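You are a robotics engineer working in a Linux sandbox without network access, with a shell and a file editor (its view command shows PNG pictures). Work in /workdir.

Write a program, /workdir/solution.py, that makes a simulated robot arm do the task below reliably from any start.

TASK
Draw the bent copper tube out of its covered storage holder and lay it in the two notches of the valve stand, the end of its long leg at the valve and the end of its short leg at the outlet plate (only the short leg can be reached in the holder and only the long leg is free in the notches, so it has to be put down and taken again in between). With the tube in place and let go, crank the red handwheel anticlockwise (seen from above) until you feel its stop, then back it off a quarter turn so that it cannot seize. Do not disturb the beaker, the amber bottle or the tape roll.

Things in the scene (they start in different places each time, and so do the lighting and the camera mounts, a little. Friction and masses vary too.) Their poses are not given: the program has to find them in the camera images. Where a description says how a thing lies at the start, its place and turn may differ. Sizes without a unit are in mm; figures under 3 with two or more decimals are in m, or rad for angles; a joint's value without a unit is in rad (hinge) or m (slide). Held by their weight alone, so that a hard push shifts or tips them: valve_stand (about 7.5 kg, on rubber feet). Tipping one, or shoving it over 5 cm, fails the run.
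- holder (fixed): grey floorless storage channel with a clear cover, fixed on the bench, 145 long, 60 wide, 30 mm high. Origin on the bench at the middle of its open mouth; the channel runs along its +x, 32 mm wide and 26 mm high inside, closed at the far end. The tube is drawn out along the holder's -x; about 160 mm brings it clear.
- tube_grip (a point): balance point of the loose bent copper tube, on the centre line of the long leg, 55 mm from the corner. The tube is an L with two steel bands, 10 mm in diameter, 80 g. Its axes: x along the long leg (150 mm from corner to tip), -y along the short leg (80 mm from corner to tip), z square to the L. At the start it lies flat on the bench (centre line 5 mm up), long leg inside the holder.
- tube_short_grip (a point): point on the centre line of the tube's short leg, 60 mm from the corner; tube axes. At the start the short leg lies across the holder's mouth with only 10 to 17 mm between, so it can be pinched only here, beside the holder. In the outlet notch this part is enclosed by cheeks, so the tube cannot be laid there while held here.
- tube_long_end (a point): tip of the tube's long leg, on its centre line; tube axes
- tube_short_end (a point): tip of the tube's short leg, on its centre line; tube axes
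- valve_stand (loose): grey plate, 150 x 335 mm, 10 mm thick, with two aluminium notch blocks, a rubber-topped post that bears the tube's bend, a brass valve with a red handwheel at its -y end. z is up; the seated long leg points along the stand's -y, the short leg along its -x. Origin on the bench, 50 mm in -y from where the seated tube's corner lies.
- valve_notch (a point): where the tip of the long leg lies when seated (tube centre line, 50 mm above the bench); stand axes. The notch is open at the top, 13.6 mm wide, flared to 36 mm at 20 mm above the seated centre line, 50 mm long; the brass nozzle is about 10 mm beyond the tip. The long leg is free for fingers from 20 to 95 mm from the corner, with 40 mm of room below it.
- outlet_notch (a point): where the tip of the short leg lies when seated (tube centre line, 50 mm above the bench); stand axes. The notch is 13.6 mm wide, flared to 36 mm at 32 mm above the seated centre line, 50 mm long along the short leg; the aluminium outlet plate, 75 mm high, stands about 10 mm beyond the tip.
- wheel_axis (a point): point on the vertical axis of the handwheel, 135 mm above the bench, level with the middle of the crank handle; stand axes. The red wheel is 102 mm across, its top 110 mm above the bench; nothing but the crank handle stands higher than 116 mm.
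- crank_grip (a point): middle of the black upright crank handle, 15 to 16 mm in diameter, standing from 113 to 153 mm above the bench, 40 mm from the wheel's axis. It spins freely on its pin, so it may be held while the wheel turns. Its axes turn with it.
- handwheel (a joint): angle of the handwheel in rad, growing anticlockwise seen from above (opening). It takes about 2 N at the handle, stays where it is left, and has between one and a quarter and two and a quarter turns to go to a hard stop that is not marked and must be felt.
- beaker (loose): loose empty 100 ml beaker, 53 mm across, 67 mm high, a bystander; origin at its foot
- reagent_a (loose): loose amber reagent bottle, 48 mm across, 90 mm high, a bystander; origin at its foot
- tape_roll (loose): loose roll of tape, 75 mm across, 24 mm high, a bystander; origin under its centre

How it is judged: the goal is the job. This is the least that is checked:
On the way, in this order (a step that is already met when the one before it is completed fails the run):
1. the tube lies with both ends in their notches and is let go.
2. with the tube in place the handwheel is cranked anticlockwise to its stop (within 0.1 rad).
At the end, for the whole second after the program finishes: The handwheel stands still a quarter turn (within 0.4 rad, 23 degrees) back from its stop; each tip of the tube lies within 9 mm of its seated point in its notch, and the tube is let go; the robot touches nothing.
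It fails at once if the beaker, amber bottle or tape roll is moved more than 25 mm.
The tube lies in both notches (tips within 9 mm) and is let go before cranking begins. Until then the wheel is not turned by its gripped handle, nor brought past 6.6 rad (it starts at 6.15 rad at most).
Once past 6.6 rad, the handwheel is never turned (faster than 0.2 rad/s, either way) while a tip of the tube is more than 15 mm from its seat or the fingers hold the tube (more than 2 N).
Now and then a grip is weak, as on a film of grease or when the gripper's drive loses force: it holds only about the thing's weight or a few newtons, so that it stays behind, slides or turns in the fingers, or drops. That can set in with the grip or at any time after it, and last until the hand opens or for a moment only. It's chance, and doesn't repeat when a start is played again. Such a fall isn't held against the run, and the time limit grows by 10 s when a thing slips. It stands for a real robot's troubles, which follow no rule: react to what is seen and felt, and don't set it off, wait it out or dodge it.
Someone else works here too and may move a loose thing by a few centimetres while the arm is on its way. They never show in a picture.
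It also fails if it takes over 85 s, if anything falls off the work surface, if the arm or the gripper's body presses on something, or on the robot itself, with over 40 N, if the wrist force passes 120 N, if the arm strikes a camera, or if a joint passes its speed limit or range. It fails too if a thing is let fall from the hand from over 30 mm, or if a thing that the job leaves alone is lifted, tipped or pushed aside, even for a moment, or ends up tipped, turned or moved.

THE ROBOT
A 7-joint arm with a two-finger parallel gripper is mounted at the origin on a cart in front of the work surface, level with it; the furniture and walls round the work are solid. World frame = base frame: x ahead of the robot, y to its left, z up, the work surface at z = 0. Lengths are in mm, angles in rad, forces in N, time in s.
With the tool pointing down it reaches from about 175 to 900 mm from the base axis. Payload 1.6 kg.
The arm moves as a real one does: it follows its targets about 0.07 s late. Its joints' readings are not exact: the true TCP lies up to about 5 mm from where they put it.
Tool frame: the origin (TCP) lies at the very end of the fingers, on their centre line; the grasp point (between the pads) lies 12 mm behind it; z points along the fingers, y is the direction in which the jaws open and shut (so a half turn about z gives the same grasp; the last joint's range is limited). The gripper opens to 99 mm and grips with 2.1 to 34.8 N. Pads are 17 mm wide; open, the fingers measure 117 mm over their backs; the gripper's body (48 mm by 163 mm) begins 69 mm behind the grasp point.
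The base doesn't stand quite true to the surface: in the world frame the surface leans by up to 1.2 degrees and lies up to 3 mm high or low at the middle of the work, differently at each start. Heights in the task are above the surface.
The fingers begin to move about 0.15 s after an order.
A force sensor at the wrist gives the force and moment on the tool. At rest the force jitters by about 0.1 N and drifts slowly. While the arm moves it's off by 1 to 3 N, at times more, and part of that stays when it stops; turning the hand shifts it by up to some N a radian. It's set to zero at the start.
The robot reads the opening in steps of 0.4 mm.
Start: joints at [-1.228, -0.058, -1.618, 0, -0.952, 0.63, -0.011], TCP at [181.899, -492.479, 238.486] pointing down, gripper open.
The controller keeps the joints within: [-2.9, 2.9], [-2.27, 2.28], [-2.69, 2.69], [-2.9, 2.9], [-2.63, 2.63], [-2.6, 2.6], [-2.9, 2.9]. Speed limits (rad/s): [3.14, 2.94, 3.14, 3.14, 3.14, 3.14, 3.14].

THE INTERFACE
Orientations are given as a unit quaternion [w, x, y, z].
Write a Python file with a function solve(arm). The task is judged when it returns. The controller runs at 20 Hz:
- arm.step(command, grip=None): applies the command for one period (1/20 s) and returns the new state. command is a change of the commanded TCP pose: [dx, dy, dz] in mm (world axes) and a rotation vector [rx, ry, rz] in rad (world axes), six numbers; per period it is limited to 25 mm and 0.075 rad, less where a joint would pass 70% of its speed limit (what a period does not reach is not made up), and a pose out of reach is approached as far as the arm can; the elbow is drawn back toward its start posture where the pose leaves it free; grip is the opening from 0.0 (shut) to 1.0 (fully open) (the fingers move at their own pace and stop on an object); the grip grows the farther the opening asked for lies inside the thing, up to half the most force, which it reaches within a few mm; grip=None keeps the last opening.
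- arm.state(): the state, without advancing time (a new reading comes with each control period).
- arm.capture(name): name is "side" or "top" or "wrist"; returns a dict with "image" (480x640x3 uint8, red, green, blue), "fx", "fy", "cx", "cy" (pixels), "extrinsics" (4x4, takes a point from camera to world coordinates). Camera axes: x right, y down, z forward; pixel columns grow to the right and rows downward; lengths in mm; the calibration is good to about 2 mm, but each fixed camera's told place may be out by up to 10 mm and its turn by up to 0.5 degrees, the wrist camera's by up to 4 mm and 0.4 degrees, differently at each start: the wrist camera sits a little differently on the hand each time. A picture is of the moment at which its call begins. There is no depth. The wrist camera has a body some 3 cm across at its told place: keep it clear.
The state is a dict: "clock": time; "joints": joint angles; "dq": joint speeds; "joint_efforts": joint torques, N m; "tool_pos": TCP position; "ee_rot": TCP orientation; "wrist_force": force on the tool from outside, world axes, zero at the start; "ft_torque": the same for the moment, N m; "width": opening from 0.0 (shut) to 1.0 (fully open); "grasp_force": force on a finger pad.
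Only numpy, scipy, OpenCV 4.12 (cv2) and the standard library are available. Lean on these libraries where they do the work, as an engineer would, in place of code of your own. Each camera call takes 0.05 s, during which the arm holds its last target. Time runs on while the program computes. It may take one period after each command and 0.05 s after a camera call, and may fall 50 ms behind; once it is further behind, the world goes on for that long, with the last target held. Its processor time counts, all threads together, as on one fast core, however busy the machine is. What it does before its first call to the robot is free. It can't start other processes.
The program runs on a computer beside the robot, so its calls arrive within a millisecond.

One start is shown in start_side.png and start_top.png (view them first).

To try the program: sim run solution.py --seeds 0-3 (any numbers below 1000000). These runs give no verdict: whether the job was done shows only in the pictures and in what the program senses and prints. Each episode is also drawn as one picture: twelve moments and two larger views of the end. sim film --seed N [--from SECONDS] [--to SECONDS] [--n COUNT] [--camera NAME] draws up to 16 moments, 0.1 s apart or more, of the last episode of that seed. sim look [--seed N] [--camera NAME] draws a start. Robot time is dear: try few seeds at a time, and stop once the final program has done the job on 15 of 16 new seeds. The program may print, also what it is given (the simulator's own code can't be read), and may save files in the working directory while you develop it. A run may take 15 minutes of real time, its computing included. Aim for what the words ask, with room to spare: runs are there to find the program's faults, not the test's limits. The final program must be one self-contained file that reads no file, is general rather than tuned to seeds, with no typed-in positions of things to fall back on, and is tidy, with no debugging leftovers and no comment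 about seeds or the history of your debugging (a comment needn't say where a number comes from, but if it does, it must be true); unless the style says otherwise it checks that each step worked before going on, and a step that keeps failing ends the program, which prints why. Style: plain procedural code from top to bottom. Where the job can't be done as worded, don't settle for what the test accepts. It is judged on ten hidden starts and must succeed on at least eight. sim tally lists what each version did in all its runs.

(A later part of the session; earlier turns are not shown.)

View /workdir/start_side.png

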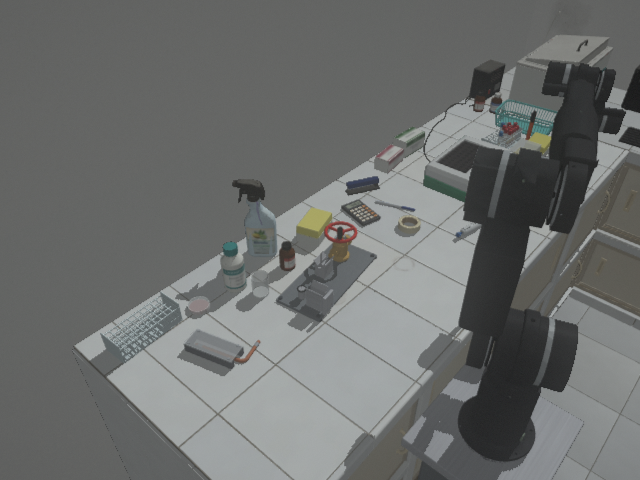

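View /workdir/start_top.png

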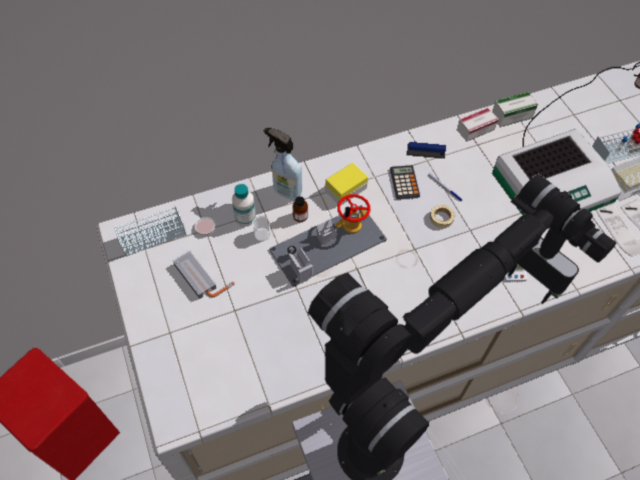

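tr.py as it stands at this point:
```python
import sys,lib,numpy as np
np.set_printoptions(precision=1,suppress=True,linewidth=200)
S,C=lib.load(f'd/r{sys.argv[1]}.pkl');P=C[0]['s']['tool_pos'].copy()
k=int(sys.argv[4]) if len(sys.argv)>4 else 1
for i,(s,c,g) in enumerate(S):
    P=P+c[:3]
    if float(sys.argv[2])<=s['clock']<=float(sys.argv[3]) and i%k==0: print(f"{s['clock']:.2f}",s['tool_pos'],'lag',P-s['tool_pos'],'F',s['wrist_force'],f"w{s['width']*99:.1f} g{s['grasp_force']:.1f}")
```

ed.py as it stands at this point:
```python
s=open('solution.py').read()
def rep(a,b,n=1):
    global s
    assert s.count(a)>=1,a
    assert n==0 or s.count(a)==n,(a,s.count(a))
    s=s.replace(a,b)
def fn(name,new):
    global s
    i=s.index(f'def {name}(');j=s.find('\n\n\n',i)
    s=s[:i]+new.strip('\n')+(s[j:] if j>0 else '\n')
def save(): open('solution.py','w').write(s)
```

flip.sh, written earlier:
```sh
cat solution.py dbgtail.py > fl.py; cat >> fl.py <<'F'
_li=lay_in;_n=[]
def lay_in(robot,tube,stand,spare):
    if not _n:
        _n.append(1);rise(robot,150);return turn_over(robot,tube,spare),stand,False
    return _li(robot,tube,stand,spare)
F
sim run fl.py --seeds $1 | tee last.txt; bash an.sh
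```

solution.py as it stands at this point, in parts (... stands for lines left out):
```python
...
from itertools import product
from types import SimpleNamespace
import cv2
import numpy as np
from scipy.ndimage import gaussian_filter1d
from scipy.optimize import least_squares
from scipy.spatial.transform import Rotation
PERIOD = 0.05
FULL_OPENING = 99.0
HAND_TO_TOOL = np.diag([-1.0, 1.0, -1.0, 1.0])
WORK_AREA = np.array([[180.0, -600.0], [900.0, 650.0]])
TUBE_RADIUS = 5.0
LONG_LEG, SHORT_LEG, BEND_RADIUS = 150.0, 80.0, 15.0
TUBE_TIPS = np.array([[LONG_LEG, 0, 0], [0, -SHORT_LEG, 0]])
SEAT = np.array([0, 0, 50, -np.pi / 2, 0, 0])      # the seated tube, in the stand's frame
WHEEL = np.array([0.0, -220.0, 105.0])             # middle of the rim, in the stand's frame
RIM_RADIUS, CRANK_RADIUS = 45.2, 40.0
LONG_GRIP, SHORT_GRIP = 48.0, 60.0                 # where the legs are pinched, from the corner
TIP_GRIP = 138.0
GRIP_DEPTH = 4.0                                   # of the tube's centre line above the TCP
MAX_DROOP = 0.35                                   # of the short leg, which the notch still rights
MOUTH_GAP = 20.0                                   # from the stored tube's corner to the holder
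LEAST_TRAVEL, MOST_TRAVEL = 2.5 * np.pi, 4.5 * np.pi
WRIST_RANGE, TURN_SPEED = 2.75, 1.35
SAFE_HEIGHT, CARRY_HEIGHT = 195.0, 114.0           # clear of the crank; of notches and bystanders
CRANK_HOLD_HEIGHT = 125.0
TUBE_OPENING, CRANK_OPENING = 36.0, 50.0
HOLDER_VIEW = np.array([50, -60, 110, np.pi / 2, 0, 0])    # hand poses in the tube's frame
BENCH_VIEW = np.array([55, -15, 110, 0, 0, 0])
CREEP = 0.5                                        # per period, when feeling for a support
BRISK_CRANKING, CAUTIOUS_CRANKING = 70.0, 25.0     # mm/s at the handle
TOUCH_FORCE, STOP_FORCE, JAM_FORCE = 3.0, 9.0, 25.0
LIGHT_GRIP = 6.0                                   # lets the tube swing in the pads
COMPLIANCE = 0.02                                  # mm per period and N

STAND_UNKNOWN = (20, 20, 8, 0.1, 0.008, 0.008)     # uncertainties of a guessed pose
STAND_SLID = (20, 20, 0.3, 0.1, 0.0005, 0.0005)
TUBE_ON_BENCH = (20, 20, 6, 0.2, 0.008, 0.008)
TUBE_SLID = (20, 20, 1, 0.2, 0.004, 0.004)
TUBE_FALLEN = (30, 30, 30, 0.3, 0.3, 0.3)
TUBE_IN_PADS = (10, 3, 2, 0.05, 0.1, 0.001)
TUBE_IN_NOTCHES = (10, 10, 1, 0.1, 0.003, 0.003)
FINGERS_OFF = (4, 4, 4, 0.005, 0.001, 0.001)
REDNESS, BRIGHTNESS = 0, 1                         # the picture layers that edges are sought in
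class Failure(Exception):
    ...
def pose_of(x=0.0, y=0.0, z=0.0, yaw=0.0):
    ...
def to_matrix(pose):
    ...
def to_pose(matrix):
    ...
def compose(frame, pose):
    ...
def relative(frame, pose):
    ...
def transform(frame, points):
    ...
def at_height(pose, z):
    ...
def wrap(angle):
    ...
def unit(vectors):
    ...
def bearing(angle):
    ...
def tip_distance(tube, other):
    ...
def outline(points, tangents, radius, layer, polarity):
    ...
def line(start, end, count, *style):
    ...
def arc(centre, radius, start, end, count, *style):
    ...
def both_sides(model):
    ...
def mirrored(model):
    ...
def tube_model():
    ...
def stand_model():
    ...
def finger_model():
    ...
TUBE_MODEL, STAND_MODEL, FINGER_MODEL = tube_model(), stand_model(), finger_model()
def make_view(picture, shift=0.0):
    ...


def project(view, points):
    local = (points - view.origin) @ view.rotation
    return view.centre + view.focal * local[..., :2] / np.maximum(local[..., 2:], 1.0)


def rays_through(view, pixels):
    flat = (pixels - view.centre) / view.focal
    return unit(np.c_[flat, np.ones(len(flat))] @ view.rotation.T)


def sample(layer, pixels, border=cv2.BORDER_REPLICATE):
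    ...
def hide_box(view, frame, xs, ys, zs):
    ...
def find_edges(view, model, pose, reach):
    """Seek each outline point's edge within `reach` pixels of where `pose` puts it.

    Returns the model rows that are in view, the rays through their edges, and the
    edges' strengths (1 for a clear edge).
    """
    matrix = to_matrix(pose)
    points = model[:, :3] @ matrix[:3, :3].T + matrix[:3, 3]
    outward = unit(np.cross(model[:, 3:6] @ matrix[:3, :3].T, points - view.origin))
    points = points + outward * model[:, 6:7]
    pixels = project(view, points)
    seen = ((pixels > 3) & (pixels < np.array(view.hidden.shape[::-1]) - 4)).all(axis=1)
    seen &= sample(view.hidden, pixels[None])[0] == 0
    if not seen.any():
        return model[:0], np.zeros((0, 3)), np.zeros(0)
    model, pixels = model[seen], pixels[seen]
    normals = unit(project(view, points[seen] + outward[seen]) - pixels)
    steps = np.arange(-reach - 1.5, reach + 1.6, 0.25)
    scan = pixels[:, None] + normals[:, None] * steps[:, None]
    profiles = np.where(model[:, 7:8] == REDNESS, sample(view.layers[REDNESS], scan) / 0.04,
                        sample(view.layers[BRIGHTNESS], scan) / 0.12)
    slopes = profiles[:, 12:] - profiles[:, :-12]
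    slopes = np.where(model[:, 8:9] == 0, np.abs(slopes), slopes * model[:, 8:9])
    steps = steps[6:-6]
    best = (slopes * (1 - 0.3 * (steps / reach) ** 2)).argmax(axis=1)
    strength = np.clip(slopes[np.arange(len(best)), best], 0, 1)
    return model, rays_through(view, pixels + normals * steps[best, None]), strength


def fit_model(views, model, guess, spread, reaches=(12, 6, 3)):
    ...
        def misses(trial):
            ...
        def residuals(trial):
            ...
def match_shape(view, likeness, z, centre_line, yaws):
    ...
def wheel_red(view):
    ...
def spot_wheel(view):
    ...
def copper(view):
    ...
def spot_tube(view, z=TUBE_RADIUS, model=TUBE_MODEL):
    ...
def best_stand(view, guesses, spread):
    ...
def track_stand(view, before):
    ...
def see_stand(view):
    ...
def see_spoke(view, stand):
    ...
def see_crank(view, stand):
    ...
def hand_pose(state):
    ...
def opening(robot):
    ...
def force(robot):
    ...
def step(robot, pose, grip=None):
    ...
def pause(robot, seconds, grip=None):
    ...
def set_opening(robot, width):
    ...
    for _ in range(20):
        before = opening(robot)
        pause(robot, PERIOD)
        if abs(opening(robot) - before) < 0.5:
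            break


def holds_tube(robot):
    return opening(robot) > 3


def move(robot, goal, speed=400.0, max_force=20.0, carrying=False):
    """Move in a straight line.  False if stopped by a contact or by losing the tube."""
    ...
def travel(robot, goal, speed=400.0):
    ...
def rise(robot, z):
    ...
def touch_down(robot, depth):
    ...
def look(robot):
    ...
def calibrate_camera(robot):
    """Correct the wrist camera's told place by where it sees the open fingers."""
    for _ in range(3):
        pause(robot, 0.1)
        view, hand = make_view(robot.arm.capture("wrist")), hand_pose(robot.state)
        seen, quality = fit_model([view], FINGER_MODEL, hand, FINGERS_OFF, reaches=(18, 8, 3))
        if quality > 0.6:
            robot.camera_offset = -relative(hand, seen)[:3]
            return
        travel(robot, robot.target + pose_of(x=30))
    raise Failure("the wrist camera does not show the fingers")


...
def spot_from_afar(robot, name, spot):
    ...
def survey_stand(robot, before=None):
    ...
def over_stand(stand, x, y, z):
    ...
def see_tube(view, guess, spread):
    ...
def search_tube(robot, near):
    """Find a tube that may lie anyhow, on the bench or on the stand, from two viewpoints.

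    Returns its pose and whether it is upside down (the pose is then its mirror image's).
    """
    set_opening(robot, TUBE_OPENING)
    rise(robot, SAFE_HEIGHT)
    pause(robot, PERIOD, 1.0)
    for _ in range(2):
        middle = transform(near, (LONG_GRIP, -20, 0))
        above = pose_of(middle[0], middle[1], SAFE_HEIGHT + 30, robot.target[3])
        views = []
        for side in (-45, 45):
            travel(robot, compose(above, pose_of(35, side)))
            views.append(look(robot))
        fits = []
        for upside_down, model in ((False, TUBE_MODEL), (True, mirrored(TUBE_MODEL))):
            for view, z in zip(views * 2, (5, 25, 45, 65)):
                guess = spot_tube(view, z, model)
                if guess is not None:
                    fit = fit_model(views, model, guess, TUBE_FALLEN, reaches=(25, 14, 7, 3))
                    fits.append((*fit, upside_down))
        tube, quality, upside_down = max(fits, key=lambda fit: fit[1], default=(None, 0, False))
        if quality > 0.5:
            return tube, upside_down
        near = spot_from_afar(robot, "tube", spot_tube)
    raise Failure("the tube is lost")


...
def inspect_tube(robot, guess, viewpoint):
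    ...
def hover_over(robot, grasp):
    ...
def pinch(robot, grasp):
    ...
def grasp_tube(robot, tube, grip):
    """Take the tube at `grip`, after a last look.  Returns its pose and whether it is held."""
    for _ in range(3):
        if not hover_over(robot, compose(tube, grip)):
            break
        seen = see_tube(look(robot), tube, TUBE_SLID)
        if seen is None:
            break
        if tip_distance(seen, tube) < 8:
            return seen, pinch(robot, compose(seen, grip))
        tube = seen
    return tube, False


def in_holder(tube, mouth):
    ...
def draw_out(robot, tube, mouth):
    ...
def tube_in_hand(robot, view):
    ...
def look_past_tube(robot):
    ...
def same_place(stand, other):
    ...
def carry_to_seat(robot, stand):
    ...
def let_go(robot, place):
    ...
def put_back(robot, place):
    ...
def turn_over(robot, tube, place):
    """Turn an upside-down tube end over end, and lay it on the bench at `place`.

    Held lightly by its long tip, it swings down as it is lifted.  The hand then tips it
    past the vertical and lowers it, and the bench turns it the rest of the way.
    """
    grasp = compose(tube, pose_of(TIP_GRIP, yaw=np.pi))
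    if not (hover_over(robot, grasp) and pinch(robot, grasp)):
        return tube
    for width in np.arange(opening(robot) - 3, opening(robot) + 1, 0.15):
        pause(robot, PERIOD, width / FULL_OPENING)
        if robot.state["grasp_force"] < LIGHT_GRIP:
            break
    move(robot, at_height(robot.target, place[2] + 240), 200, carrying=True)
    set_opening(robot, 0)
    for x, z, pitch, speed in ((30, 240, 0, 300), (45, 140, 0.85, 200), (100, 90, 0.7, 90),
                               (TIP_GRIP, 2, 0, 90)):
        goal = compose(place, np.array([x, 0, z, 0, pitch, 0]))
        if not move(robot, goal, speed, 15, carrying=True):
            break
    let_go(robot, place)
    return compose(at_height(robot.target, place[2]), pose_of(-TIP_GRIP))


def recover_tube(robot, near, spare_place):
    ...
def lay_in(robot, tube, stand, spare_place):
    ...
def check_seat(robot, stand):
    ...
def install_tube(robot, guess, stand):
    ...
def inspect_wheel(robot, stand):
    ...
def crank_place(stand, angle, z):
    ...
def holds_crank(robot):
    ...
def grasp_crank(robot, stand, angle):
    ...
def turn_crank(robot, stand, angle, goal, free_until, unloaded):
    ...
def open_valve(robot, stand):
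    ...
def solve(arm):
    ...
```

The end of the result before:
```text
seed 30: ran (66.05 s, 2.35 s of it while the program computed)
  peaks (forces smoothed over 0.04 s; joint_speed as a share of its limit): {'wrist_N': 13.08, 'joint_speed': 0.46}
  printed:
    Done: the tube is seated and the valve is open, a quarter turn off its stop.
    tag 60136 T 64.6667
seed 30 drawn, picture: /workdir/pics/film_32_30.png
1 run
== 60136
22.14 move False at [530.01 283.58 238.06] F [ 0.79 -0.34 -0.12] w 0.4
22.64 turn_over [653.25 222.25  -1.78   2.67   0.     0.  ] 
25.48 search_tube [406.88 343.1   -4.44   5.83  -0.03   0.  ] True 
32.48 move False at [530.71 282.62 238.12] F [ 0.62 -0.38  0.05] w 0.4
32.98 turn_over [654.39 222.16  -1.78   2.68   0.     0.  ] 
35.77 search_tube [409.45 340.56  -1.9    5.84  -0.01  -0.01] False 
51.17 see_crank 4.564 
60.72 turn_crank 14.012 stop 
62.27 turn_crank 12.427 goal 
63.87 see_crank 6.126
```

```bash
cd /workdir; python3 tr.py 60136 19.2 22.2 1 | cut -c1-110; sim film --seed 30 --from 20 --to 22.3 --n 12 --camera wrist; cp $(ls -t pics/part*|head -1) m.png
```

View /workdir/m.png

```text
19.24 [530.2 283.7  -6.2] lag [ 0.1  0.6 -0.3] F [ 0.6 -0.3 -0.3] w9.3 g17.4
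19.29 [530.3 283.7  -6.1] lag [ 0.1  0.5 -0.4] F [ 0.6 -0.1 -0.4] w9.3 g17.4
19.34 [530.3 283.7  -6. ] lag [ 0.1  0.5 -0.4] F [ 0.5 -0.3 -0.3] w9.3 g17.4
19.39 [530.3 283.7  -6. ] lag [ 0.1  0.5 -0.4] F [ 0.6 -0.3 -0.3] w9.3 g17.4
19.44 [530.3 283.7  -6. ] lag [ 0.   0.5 -0.5] F [ 0.5 -0.3 -0.4] w9.3 g17.4
19.49 [530.4 283.7  -5.9] lag [ 0.   0.5 -0.5] F [ 0.6 -0.4 -0.3] w9.3 g17.4
19.54 [530.4 283.7  -5.9] lag [-0.   0.5 -0.5] F [ 0.6 -0.2 -0.3] w9.3 g17.4
19.59 [530.4 283.8  -5.8] lag [ 0.   0.5 -0.6] F [ 0.6 -0.3 -0.4] w9.3 g17.4
19.64 [530.4 283.7  -5.8] lag [-0.   0.5 -0.6] F [ 0.6 -0.3 -0.4] w9.3 g17.4
19.69 [530.4 283.7  -5.8] lag [ 0.   0.5 -0.6] F [ 0.6 -0.3 -0.4] w9.3 g17.4
19.74 [530.3 283.7  -5.9] lag [ 0.   0.5 -0.6] F [ 0.6 -0.3 -0.4] w9.3 g17.4
19.79 [530.4 283.7  -5.8] lag [ 0.   0.5 -0.6] F [ 0.6 -0.3 -0.4] w9.3 g17.4
19.84 [530.4 283.7  -5.8] lag [-0.   0.5 -0.6] F [ 0.6 -0.3 -0.4] w9.3 g17.4
19.89 [530.4 283.7  -5.8] lag [-0.   0.5 -0.6] F [ 0.6 -0.2 -0.3] w9.3 g17.4
19.94 [530.4 283.7  -5.8] lag [-0.   0.5 -0.6] F [ 0.6 -0.3 -0.3] w9.3 g17.4
19.99 [530.4 283.7  -5.8] lag [-0.   0.5 -0.6] F [ 0.5 -0.3 -0.4] w9.3 g16.7
20.04 [530.4 283.7  -5.8] lag [-0.   0.5 -0.6] F [ 0.5 -0.4 -0.2] w9.3 g14.0
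20.09 [530.4 283.8  -5.8] lag [-0.   0.4 -0.6] F [ 0.6 -0.3 -0.3] w9.6 g11.2
20.14 [530.4 283.8  -5.8] lag [-0.1  0.5 -0.7] F [ 0.5 -0.3 -0.3] w9.6 g8.5
20.19 [530.5 283.8  -5.7] lag [-0.1  0.5 -0.7] F [ 0.5 -0.3 -0.3] w9.6 g5.9
20.24 [530.4 283.7  -5.7] lag [-0.1  0.5  1.3] F [ 0.7 -0.3 -0.5] w9.6 g3.5
20.29 [530.3 283.6  -4.9] lag [0.1 0.6 4.3] F [ 0.7 -0.4 -1. ] w10.0 g1.5
20.34 [529.6 283.2  -2.4] lag [0.8 1.1 7.7] F [ 0.8 -0.3 -1. ] w10.0 g0.3
20.39 [529.1 282.8   2.4] lag [ 1.2  1.4 10.7] F [ 0.8 -0.2 -1.1] w10.0 g0.3
20.44 [529.1 282.7   9.8] lag [ 1.2  1.5 13.1] F [ 0.4 -0.1 -1.3] w10.0 g0.3
20.49 [529.5 282.9  19.6] lag [ 0.9  1.3 13.1] F [ 0.6 -0.7 -0.8] w10.0 g0.1
20.54 [530.3 283.4  30.8] lag [ 0.   0.8 11.7] F [ 0.9 -0.1 -0.2] w10.0 g0.0
20.59 [531.3 284.   42.3] lag [-0.9  0.3 10. ] F [ 0.7 -0.3 -0. ] w10.0 g0.0
20.64 [531.9 284.3  53.3] lag [-1.5 -0.1  8.8] F [ 0.5  0.4 -0.1] w10.0 g0.0
20.69 [531.9 284.4  63.4] lag [-1.6 -0.2  8.4] F [ 0.4 -0.2 -0.2] w10.0 g0.0
20.74 [531.6 284.3  72.9] lag [-1.3 -0.   8.7] F [ 1.1 -1.2 -0.8] w10.0 g0.0
20.79 [531.3 284.1  82.2] lag [-0.9  0.1  9.3] F [ 1.2 -0.4 -0.6] w10.0 g0.0
20.84 [530.9 283.9  91.3] lag [-0.6  0.3  9.9] F [ 1.  -0.9 -0.9] w10.0 g0.0
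20.89 [530.7 283.8 100.6] lag [-0.3  0.4 10.4] F [ 1.2 -0.6 -0.3] w10.0 g0.0
20.94 [530.6 283.8 110.1] lag [-0.3  0.4 10.7] F [ 1.1 -0.4 -0.6] w10.0 g0.0
20.99 [530.5 283.8 119.6] lag [-0.2  0.4 11. ] F [ 0.6 -0.4 -0. ] w10.0 g0.0
21.04 [530.5 283.8 129.4] lag [-0.2  0.4 11. ] F [ 0.7 -0.1 -0.6] w10.0 g0.0
21.09 [530.6 283.8 139.2] lag [-0.2  0.4 11. ] F [ 0.8 -0.5  0.2] w10.0 g0.0
21.14 [530.6 283.8 149. ] lag [-0.2  0.4 11. ] F [ 0.8 -0.3  0.1] w10.0 g0.0
21.19 [530.6 283.8 158.8] lag [-0.2  0.4 10.9] F [ 0.5 -0.7 -0.6] w10.0 g0.0
21.24 [530.6 283.8 168.6] lag [-0.2  0.4 11. ] F [ 0.4 -0.5  0.5] w10.0 g0.0
21.29 [530.5 283.8 178.3] lag [-0.2  0.4 11. ] F [ 0.5 -1.   0. ] w10.0 g0.0
21.34 [530.5 283.8 188.1] lag [-0.2  0.4 11. ] F [ 1.  -0.3  0.4] w10.0 g0.0
21.39 [530.5 283.8 197.9] lag [-0.1  0.4 11. ] F [ 0.4 -0.1  0.5] w10.0 g0.0
21.44 [530.5 283.8 207.7] lag [-0.1  0.4 11. ] F [ 1.3 -0.4 -0.3] w10.0 g0.0
21.49 [530.6 283.8 217.4] lag [-0.2  0.4  9.1] F [ 0.9 -0.1 -0.6] w10.0 g0.0
21.54 [531.  284.1 226.2] lag [-0.6  0.1  6.1] F [ 0.3 -0.   0.2] w10.0 g0.0
21.59 [531.5 284.3 233.3] lag [-1.1 -0.   3. ] F [0.9 0.1 0.6] w10.0 g0.0
21.64 [531.6 284.3 237.9] lag [-1.2 -0.1  0.4] F [ 0.8 -0.3  0.4] w10.0 g0.0
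21.69 [531.5 284.3 240. ] lag [-1.1 -0.  -1.8] F [ 0.9 -0.3  0.8] w10.0 g0.0
21.74 [531.1 284.1 240.1] lag [-0.8  0.1 -1.9] F [ 0.8 -0.3 -0.2] w10.0 g0.0
21.79 [530.7 284.  239.5] lag [-0.4  0.3 -1.3] F [ 0.8 -0.4 -0.2] w10.0 g0.0
21.84 [530.4 283.7 238.8] lag [-0.   0.5 -0.6] F [ 0.6 -0.2 -0.2] w10.0 g0.0
21.89 [530.2 283.6 238.3] lag [ 0.2  0.6 -0.1] F [ 0.7 -0.4 -0.5] w10.0 g0.0
21.94 [530.1 283.6 238.1] lag [0.3 0.6 0.1] F [ 0.7 -0.3 -0.3] w5.0 g0.0
21.99 [530.1 283.6 238.1] lag [0.3 0.6 0.1] F [ 0.8 -0.3 -0.2] w1.8 g0.0
22.04 [530.  283.6 238.1] lag [0.3 0.6 0.1] F [ 0.8 -0.3 -0.2] w0.7 g0.0
22.09 [530.  283.6 238.1] lag [0.3 0.6 0.1] F [ 0.7 -0.4 -0.1] w0.4 g0.0
22.14 [530.  283.6 238.1] lag [0.  0.8 0.2] F [ 0.8 -0.3 -0.1] w0.4 g0.0
22.19 [530.  283.5 238.2] lag [-0.   0.8  0.1] F [ 0.8 -0.3 -0.1] w0.4 g0.0
picture: /workdir/pics/part_2_30.png
```

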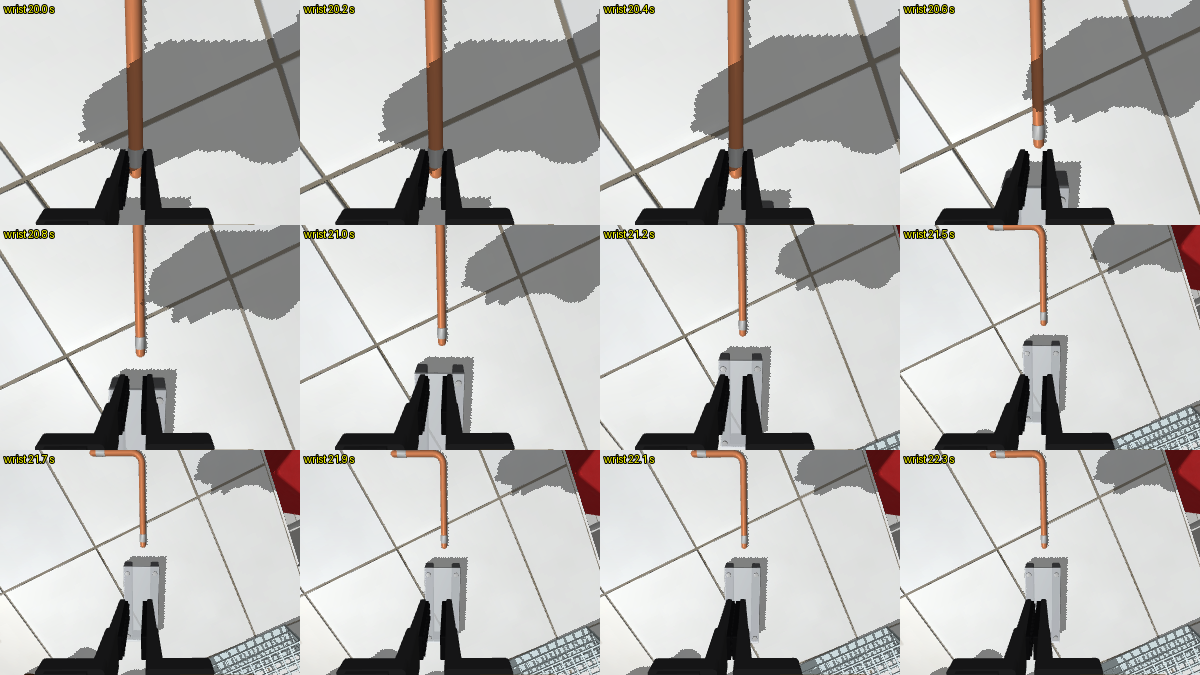

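```bash
cd /workdir; cat > e7.py <<'E'
from ed import *
rep('''    for width in np.arange(opening(robot) - 3, opening(robot) + 1, 0.15):
        pause(robot, PERIOD, width / FULL_OPENING)
        if robot.state["grasp_force"] < LIGHT_GRIP:
            break
''','''    ease_grip(robot, LIGHT_GRIP)
''')
rep('''def holds_tube(''','''def ease_grip(robot, pad_force):
    """Open the shut fingers by fractions of a millimetre until they press with `pad_force`."""
    width = opening(robot) - 1
    for _ in range(8):
        pause(robot, 0.35, width / FULL_OPENING)
        excess = robot.state["grasp_force"] - pad_force
        if abs(excess) < 0.5:
            break
        width += 0.045 * excess


def holds_tube(''')
rep('LIGHT_GRIP = 6.0','LIGHT_GRIP = 3.5')
rep('''    for _ in range(2):
        middle = transform(near''','''    for _ in range(3):
        middle = transform(near''')
rep('''        if quality > 0.5:
            return tube, upside_down
        near = spot_from_afar(robot, "tube", spot_tube)
''','''        whole = tube is not None and all(in_picture(view, transform(tube, TUBE_REACH)).all()
                                         for view in views)
        if quality > 0.5 and whole:
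            return tube, upside_down
        near = tube if quality > 0.25 else spot_from_afar(robot, "tube", spot_tube)
''')
rep('''def rays_through(''','''def in_picture(view, points):
    pixels = project(view, points)
    return ((pixels > 3) & (pixels < np.array(view.hidden.shape[::-1]) - 4)).all(axis=1)


def rays_through(''')
rep('''    seen = ((pixels > 3) & (pixels < np.array(view.hidden.shape[::-1]) - 4)).all(axis=1)
    seen &= sample(view.hidden, pixels[None])[0] == 0
''','''    seen = in_picture(view, points) & (sample(view.hidden, pixels[None])[0] == 0)
''')
rep('''        whole = tube is not None and all(in_picture(view, transform(tube, TUBE_REACH)).all()
                                         for view in views)
        if quality > 0.5 and whole:
''','''        telling = [(0, -50, 0), (0, 50, 0), (110, 0, 0)]      # enough to tell L from mirrored L
        if quality > 0.5 and all(in_picture(v, transform(tube, telling)).all() for v in views):
''')
rep('''    move(robot, at_height(robot.target, place[2] + 240), 200, carrying=True)
    set_opening(robot, 0)
''','''    move(robot, at_height(robot.target, place[2] + 240), 150, carrying=True)
    set_opening(robot, 0)
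    if not holds_tube(robot):
        return tube
''')
save()
E
python3 e7.py; bash flip.sh 30; python3 tr.py 60136 18.5 31 3 | cut -c1-110;sim film --seed 30 --from 20.5 --to 31 --n 16 --camera side; cp $(ls -t pics/part*|head -1) m.png
```

View /workdir/m.png

```text
seed 30: ran (83.25 s, 2.35 s of it while the program computed)
  peaks (forces smoothed over 0.04 s; joint_speed as a share of its limit): {'wrist_N': 13.15, 'joint_speed': 0.45}
  printed:
    Done: the tube is seated and the valve is open, a quarter turn off its stop.
    tag 60136 T 81.8917
seed 30 drawn, picture: /workdir/pics/film_33_30.png
1 run
== 60136
30.36 turn_over [406.66 344.35  -1.76  -0.46   0.     0.  ] 
34.08 search_tube [400.6  348.94  -5.54   5.82  -0.02  -0.01] True 
51.38 turn_over [406.66 344.35  -1.76  -0.46   0.     0.  ] 
55.34 search_tube [400.31 347.8   -6.15   5.82  -0.03  -0.  ] False 
68.39 see_crank 4.564 
77.94 turn_crank 14.012 stop 
79.49 turn_crank 12.427 goal 
81.09 see_crank 6.126 
18.56 [530.6 283.8  -7. ] lag [-0.2  0.4 -1.3] F [ 0.7 -0.5  1.1] w36.0 g0.7
18.71 [530.7 283.9  -6.7] lag [-0.3  0.3  0.3] F [ 0.6 -0.4 -0. ] w36.0 g0.0
18.86 [530.7 283.8  -6.1] lag [-0.3  0.3 -0.3] F [ 0.5 -0.4 -0.2] w30.3 g0.0
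19.01 [530.5 283.7  -6.2] lag [-0.2  0.4 -0.2] F [ 0.8 -0.3 -0. ] w9.3 g17.4
19.16 [530.4 283.7  -6.2] lag [-0.1  0.5 -0.2] F [ 0.9 -0.3  0.2] w9.3 g17.4
19.31 [530.3 283.5  -6.1] lag [ 0.1  0.6 -0.3] F [ 0.7 -0.4 -0.3] w9.3 g17.4
19.46 [530.3 283.6  -6. ] lag [ 0.1  0.5 -0.4] F [ 0.6 -0.4 -0.4] w9.3 g17.4
19.61 [530.4 283.7  -5.9] lag [ 0.   0.5 -0.5] F [ 0.6 -0.4 -0.3] w9.3 g17.4
19.76 [530.4 283.6  -5.8] lag [-0.   0.5 -0.6] F [ 0.6 -0.4 -0.3] w9.3 g17.4
19.91 [530.4 283.6  -5.8] lag [-0.   0.5 -0.6] F [ 0.6 -0.3 -0.4] w9.6 g8.0
20.06 [530.4 283.6  -5.8] lag [-0.   0.5 -0.6] F [ 0.5 -0.3 -0.3] w9.6 g6.1
20.21 [530.5 283.7  -5.8] lag [-0.1  0.5 -0.6] F [ 0.5 -0.4 -0.3] w9.6 g6.1
20.36 [530.5 283.6  -5.8] lag [-0.1  0.5 -0.6] F [ 0.6 -0.4 -0.3] w9.6 g4.2
20.51 [530.5 283.6  -5.7] lag [-0.1  0.5 -0.7] F [ 0.4 -0.3 -0.4] w9.6 g4.2
20.66 [530.6 283.7  -5.7] lag [-0.2  0.4 -0.7] F [ 0.5 -0.3 -0.4] w9.6 g3.7
20.81 [530.6 283.6  -5.6] lag [-0.2  0.5  1.7] F [ 0.8 -0.3 -0.6] w9.6 g3.7
20.96 [528.8 282.6   4.4] lag [ 1.6  1.5 11.4] F [ 0.6  0.  -1.6] w9.6 g3.7
21.11 [531.4 284.   30.9] lag [-1.   0.2  7.2] F [ 0.8 -0.  -0.1] w9.6 g3.7
21.26 [531.4 284.1  53.9] lag [-1.   0.   6.4] F [ 0.3 -0.7 -0.3] w9.6 g3.3
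21.41 [530.6 283.7  74.7] lag [-0.2  0.4  7.9] F [ 0.9 -0.3 -0.5] w9.6 g3.0
21.56 [530.5 283.7  96.6] lag [-0.1  0.4  8.2] F [ 0.6 -0.  -0.8] w9.6 g2.7
21.71 [530.6 283.7 118.9] lag [-0.2  0.4  8.2] F [ 1.3 -0.  -0.6] w9.6 g2.5
21.86 [530.5 283.7 141. ] lag [-0.1  0.4  8.3] F [ 0.2 -0.5 -1.4] w9.6 g2.6
22.01 [530.6 283.7 163.3] lag [-0.2  0.4  8.2] F [ 1.  -0.7 -0.2] w9.6 g2.5
22.16 [530.5 283.7 185.5] lag [-0.1  0.4  8.2] F [ 1.2 -0.6 -0.6] w9.6 g2.5
22.31 [530.5 283.7 207.8] lag [-0.1  0.4  8.2] F [ 0.7 -0.2 -0.9] w9.6 g2.5
22.46 [530.7 283.7 230. ] lag [-0.3  0.4  5.8] F [ 0.3 -0.5 -0.6] w9.6 g2.5
22.61 [531.7 284.3 241.2] lag [-1.4 -0.2 -3. ] F [ 0.8 -0.3 -0.3] w9.6 g2.5
22.76 [530.3 283.6 238.8] lag [ 0.1  0.5 -0.5] F [ 0.7 -0.7 -0.9] w9.6 g2.5
22.91 [530.1 283.5 238.3] lag [ 0.3  0.6 -0. ] F [ 0.7 -0.4 -0.8] w8.9 g17.4
23.06 [530.1 283.4 238.3] lag [-0.7  1.2 -0. ] F [ 0.5 -0.3 -0.5] w9.3 g10.2
23.21 [527.9 284.3 238.2] lag [-2.7  2.3  0. ] F [ 0.5 -0.1 -1.2] w9.3 g10.1
23.36 [522.2 287.  238.2] lag [-3.1  2.6  0. ] F [ 0.3 -0.8 -0.2] w9.3 g10.1
23.51 [515.9 290.1 238.5] lag [-3.   2.5 -0.2] F [ 0.6 -1.1 -0.8] w9.3 g10.1
23.66 [509.7 293.2 238.5] lag [-3.   2.4 -0.3] F [ 0.9 -0.4 -0.5] w9.3 g10.1
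23.81 [503.6 296.2 238.5] lag [-3.   2.4 -0.3] F [ 0.3 -0.8 -0.2] w9.3 g10.1
23.96 [497.3 299.3 238.5] lag [-3.   2.4 -0.3] F [ 0.2 -0.7 -1.2] w9.3 g10.1
24.11 [491.2 302.3 238.5] lag [-3.   2.3 -0.3] F [ 0.2 -1.1 -1.2] w9.3 g10.1
24.26 [484.9 305.4 238.5] lag [-2.9  2.2 -0.3] F [-0.2 -0.5 -0.8] w9.3 g10.1
24.41 [478.7 308.5 238.5] lag [-2.9  2.1 -0.3] F [ 0.4 -0.3 -1.2] w9.3 g10.1
24.56 [472.4 311.6 238.5] lag [-2.8  2.  -0.3] F [-0.3 -0.3 -0.4] w9.3 g10.1
24.71 [466.2 314.7 238.6] lag [-2.8  1.9 -0.3] F [ 0.2 -0.7 -1.1] w9.3 g10.1
24.86 [460.  317.8 238.6] lag [-2.7  1.9 -0.3] F [ 0.2 -1.  -0.9] w9.3 g10.1
25.01 [453.8 320.8 238.6] lag [-2.7  1.9 -0.3] F [ 0.  -0.6 -1.3] w9.3 g10.1
25.16 [447.6 323.8 238.5] lag [-2.7  1.9 -0.3] F [-0.3 -0.8 -0.6] w9.3 g10.1
25.31 [441.4 326.8 238.6] lag [-2.7  1.9 -0.3] F [ 0.4 -0.2 -0.7] w9.3 g10.1
25.46 [436.  329.4 238.7] lag [-1.4  1.2 -0.4] F [-0.5 -0.1 -0.9] w9.3 g10.1
25.61 [433.6 330.6 238.8] lag [-0.   0.5 -0.5] F [-0.2 -0.2 -0.7] w9.3 g10.1
25.76 [433.3 331.  238.1] lag [ 1.  -0.1 -4.5] F [-0.8 -0.3 -0.4] w9.3 g10.1
25.91 [433.6 331.8 228.7] lag [  3.1  -2.2 -13.5] F [-1.1  0.4  0.3] w8.9 g17.4
26.06 [438.6 329.  205.1] lag [  1.2  -0.9 -13. ] F [-0.8 -1.3 -0.8] w8.9 g17.4
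26.21 [442.1 326.3 179.5] lag [  0.8   0.2 -10.5] F [-0.1  0.5 -0.4] w8.9 g17.4
26.36 [445.5 324.7 156.1] lag [ 0.3  0.4 -8.6] F [ 0.1 -0.7  0.4] w8.9 g17.4
26.51 [447.5 322.5 134.6] lag [-0.5  2.   3.7] F [ 0.6 -0.2 -1.3] w8.9 g17.4
26.66 [446.9 322.7 133.7] lag [1.6 1.1 3.1] F [-0.1 -0.5 -0.9] w8.9 g17.4
26.81 [454.1 321.5 136.7] lag [ 3.1 -1.9 -8.8] F [ 0.2 -0.2  0.3] w8.9 g17.4
26.96 [462.8 317.3 126.2] lag [ 3.1 -2.1 -7. ] F [-0.3  0.3 -0.4] w8.9 g17.4
27.11 [470.7 312.8 114.6] lag [ 3.9 -1.8 -4.3] F [-0.8 -0.5 -0.4] w8.9 g17.4
27.26 [479.8 308.2 105.6] lag [ 3.6 -1.6 -4.1] F [ 0.   0.1 -0.3] w8.9 g17.4
27.41 [488.6 303.8  97.1] lag [ 3.4 -1.4 -4.4] F [ 0.1 -0.1  0.9] w8.9 g17.4
27.56 [496.1 300.   89.3] lag [ 0.3  0.2 -1.1] F [ 0.7 -0.9  1.1] w8.9 g17.4
27.71 [498.5 299.   86. ] lag [ 0.2  0.1 -3.8] F [ 0.1 -0.8  1.3] w8.9 g17.4
27.86 [502.5 296.2  74.4] lag [ 0.9  0.6 -4.2] F [ 0.7 -0.3  0.6] w8.9 g17.4
28.01 [507.3 294.5  64.5] lag [ 0.7  0.  -6.2] F [ 0.5 -0.7  0.8] w8.9 g17.4
28.16 [512.  292.3  52.5] lag [ 0.7 -0.  -6.3] F [ 0.1 -0.7  0.7] w8.9 g17.4
28.31 [516.6 290.   40.5] lag [ 0.7  0.  -6.2] F [-0.3 -0.3  0.7] w8.9 g17.4
28.46 [521.1 287.8  28.6] lag [ 0.9 -0.1 -6.3] F [-0.4 -0.4  1.2] w8.9 g17.4
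28.61 [525.6 285.5  16.6] lag [ 1.1 -0.1 -6.3] F [-0.2  0.5 -0.1] w8.9 g17.4
28.76 [529.9 283.3   4.8] lag [ 0.6  0.2 -4.5] F [-0.2  0.2 -0.2] w8.9 g17.4
28.91 [529.1 283.5   1.2] lag [ 1.4  0.1 -0.9] F [-0.6  0.1  0.3] w8.9 g17.4
29.06 [531.4 283.5   1.1] lag [-0.9  0.  -1.9] F [-0.2 -0.1  0.7] w8.9 g17.4
29.21 [531.5 283.2  -0.6] lag [-1.   0.3 -1.6] F [-0.  -0.1  0.4] w8.9 g17.4
29.36 [531.3 283.1  -2.3] lag [-0.8  0.5 -1.4] F [ 0.1 -0.1  0.5] w8.9 g17.4
29.51 [531.  283.   -3.9] lag [-0.5  0.5 -1.4] F [ 0.1 -0.1  0.5] w8.9 g17.4
29.66 [530.9 282.9  -5.5] lag [-0.4  0.7 -1.3] F [ 0.3 -0.5  0.7] w8.9 g17.4
29.81 [530.9 282.8  -7. ] lag [-0.3  0.7 -1.3] F [-0.1 -0.3  3.2] w8.9 g18.9
29.96 [530.9 282.9  -6.7] lag [-0.4  0.7  0.4] F [-0.6 -0.2  0.6] w8.9 g17.4
30.11 [530.8 282.8  -6.3] lag [-0.2  0.7 -0.1] F [-0.2 -0.1 -0.1] w15.0 g0.0
30.26 [530.4 282.8  -6.3] lag [ 0.1  0.7 -0.1] F [-0.3 -0.1 -0.1] w34.6 g0.0
30.41 [530.2 282.9  -6.2] lag [ 0.3  0.7 -0.1] F [-0.2 -0.1 -0.1] w36.0 g0.0
30.56 [530.4 283.   -6.1] lag [ 0.1  0.5 -0.3] F [-0.1 -0.1  0.1] w36.0 g0.0
30.71 [530.6 283.   -5.9] lag [-0.1  0.5 -0.5] F [-0.2 -0.1 -0. ] w36.0 g0.0
30.86 [529.6 282.5  -2.3] lag [1.  1.  8.2] F [-0.4 -0.3 -1. ] w36.0 g0.0
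picture: /workdir/pics/part_3_30.png
```

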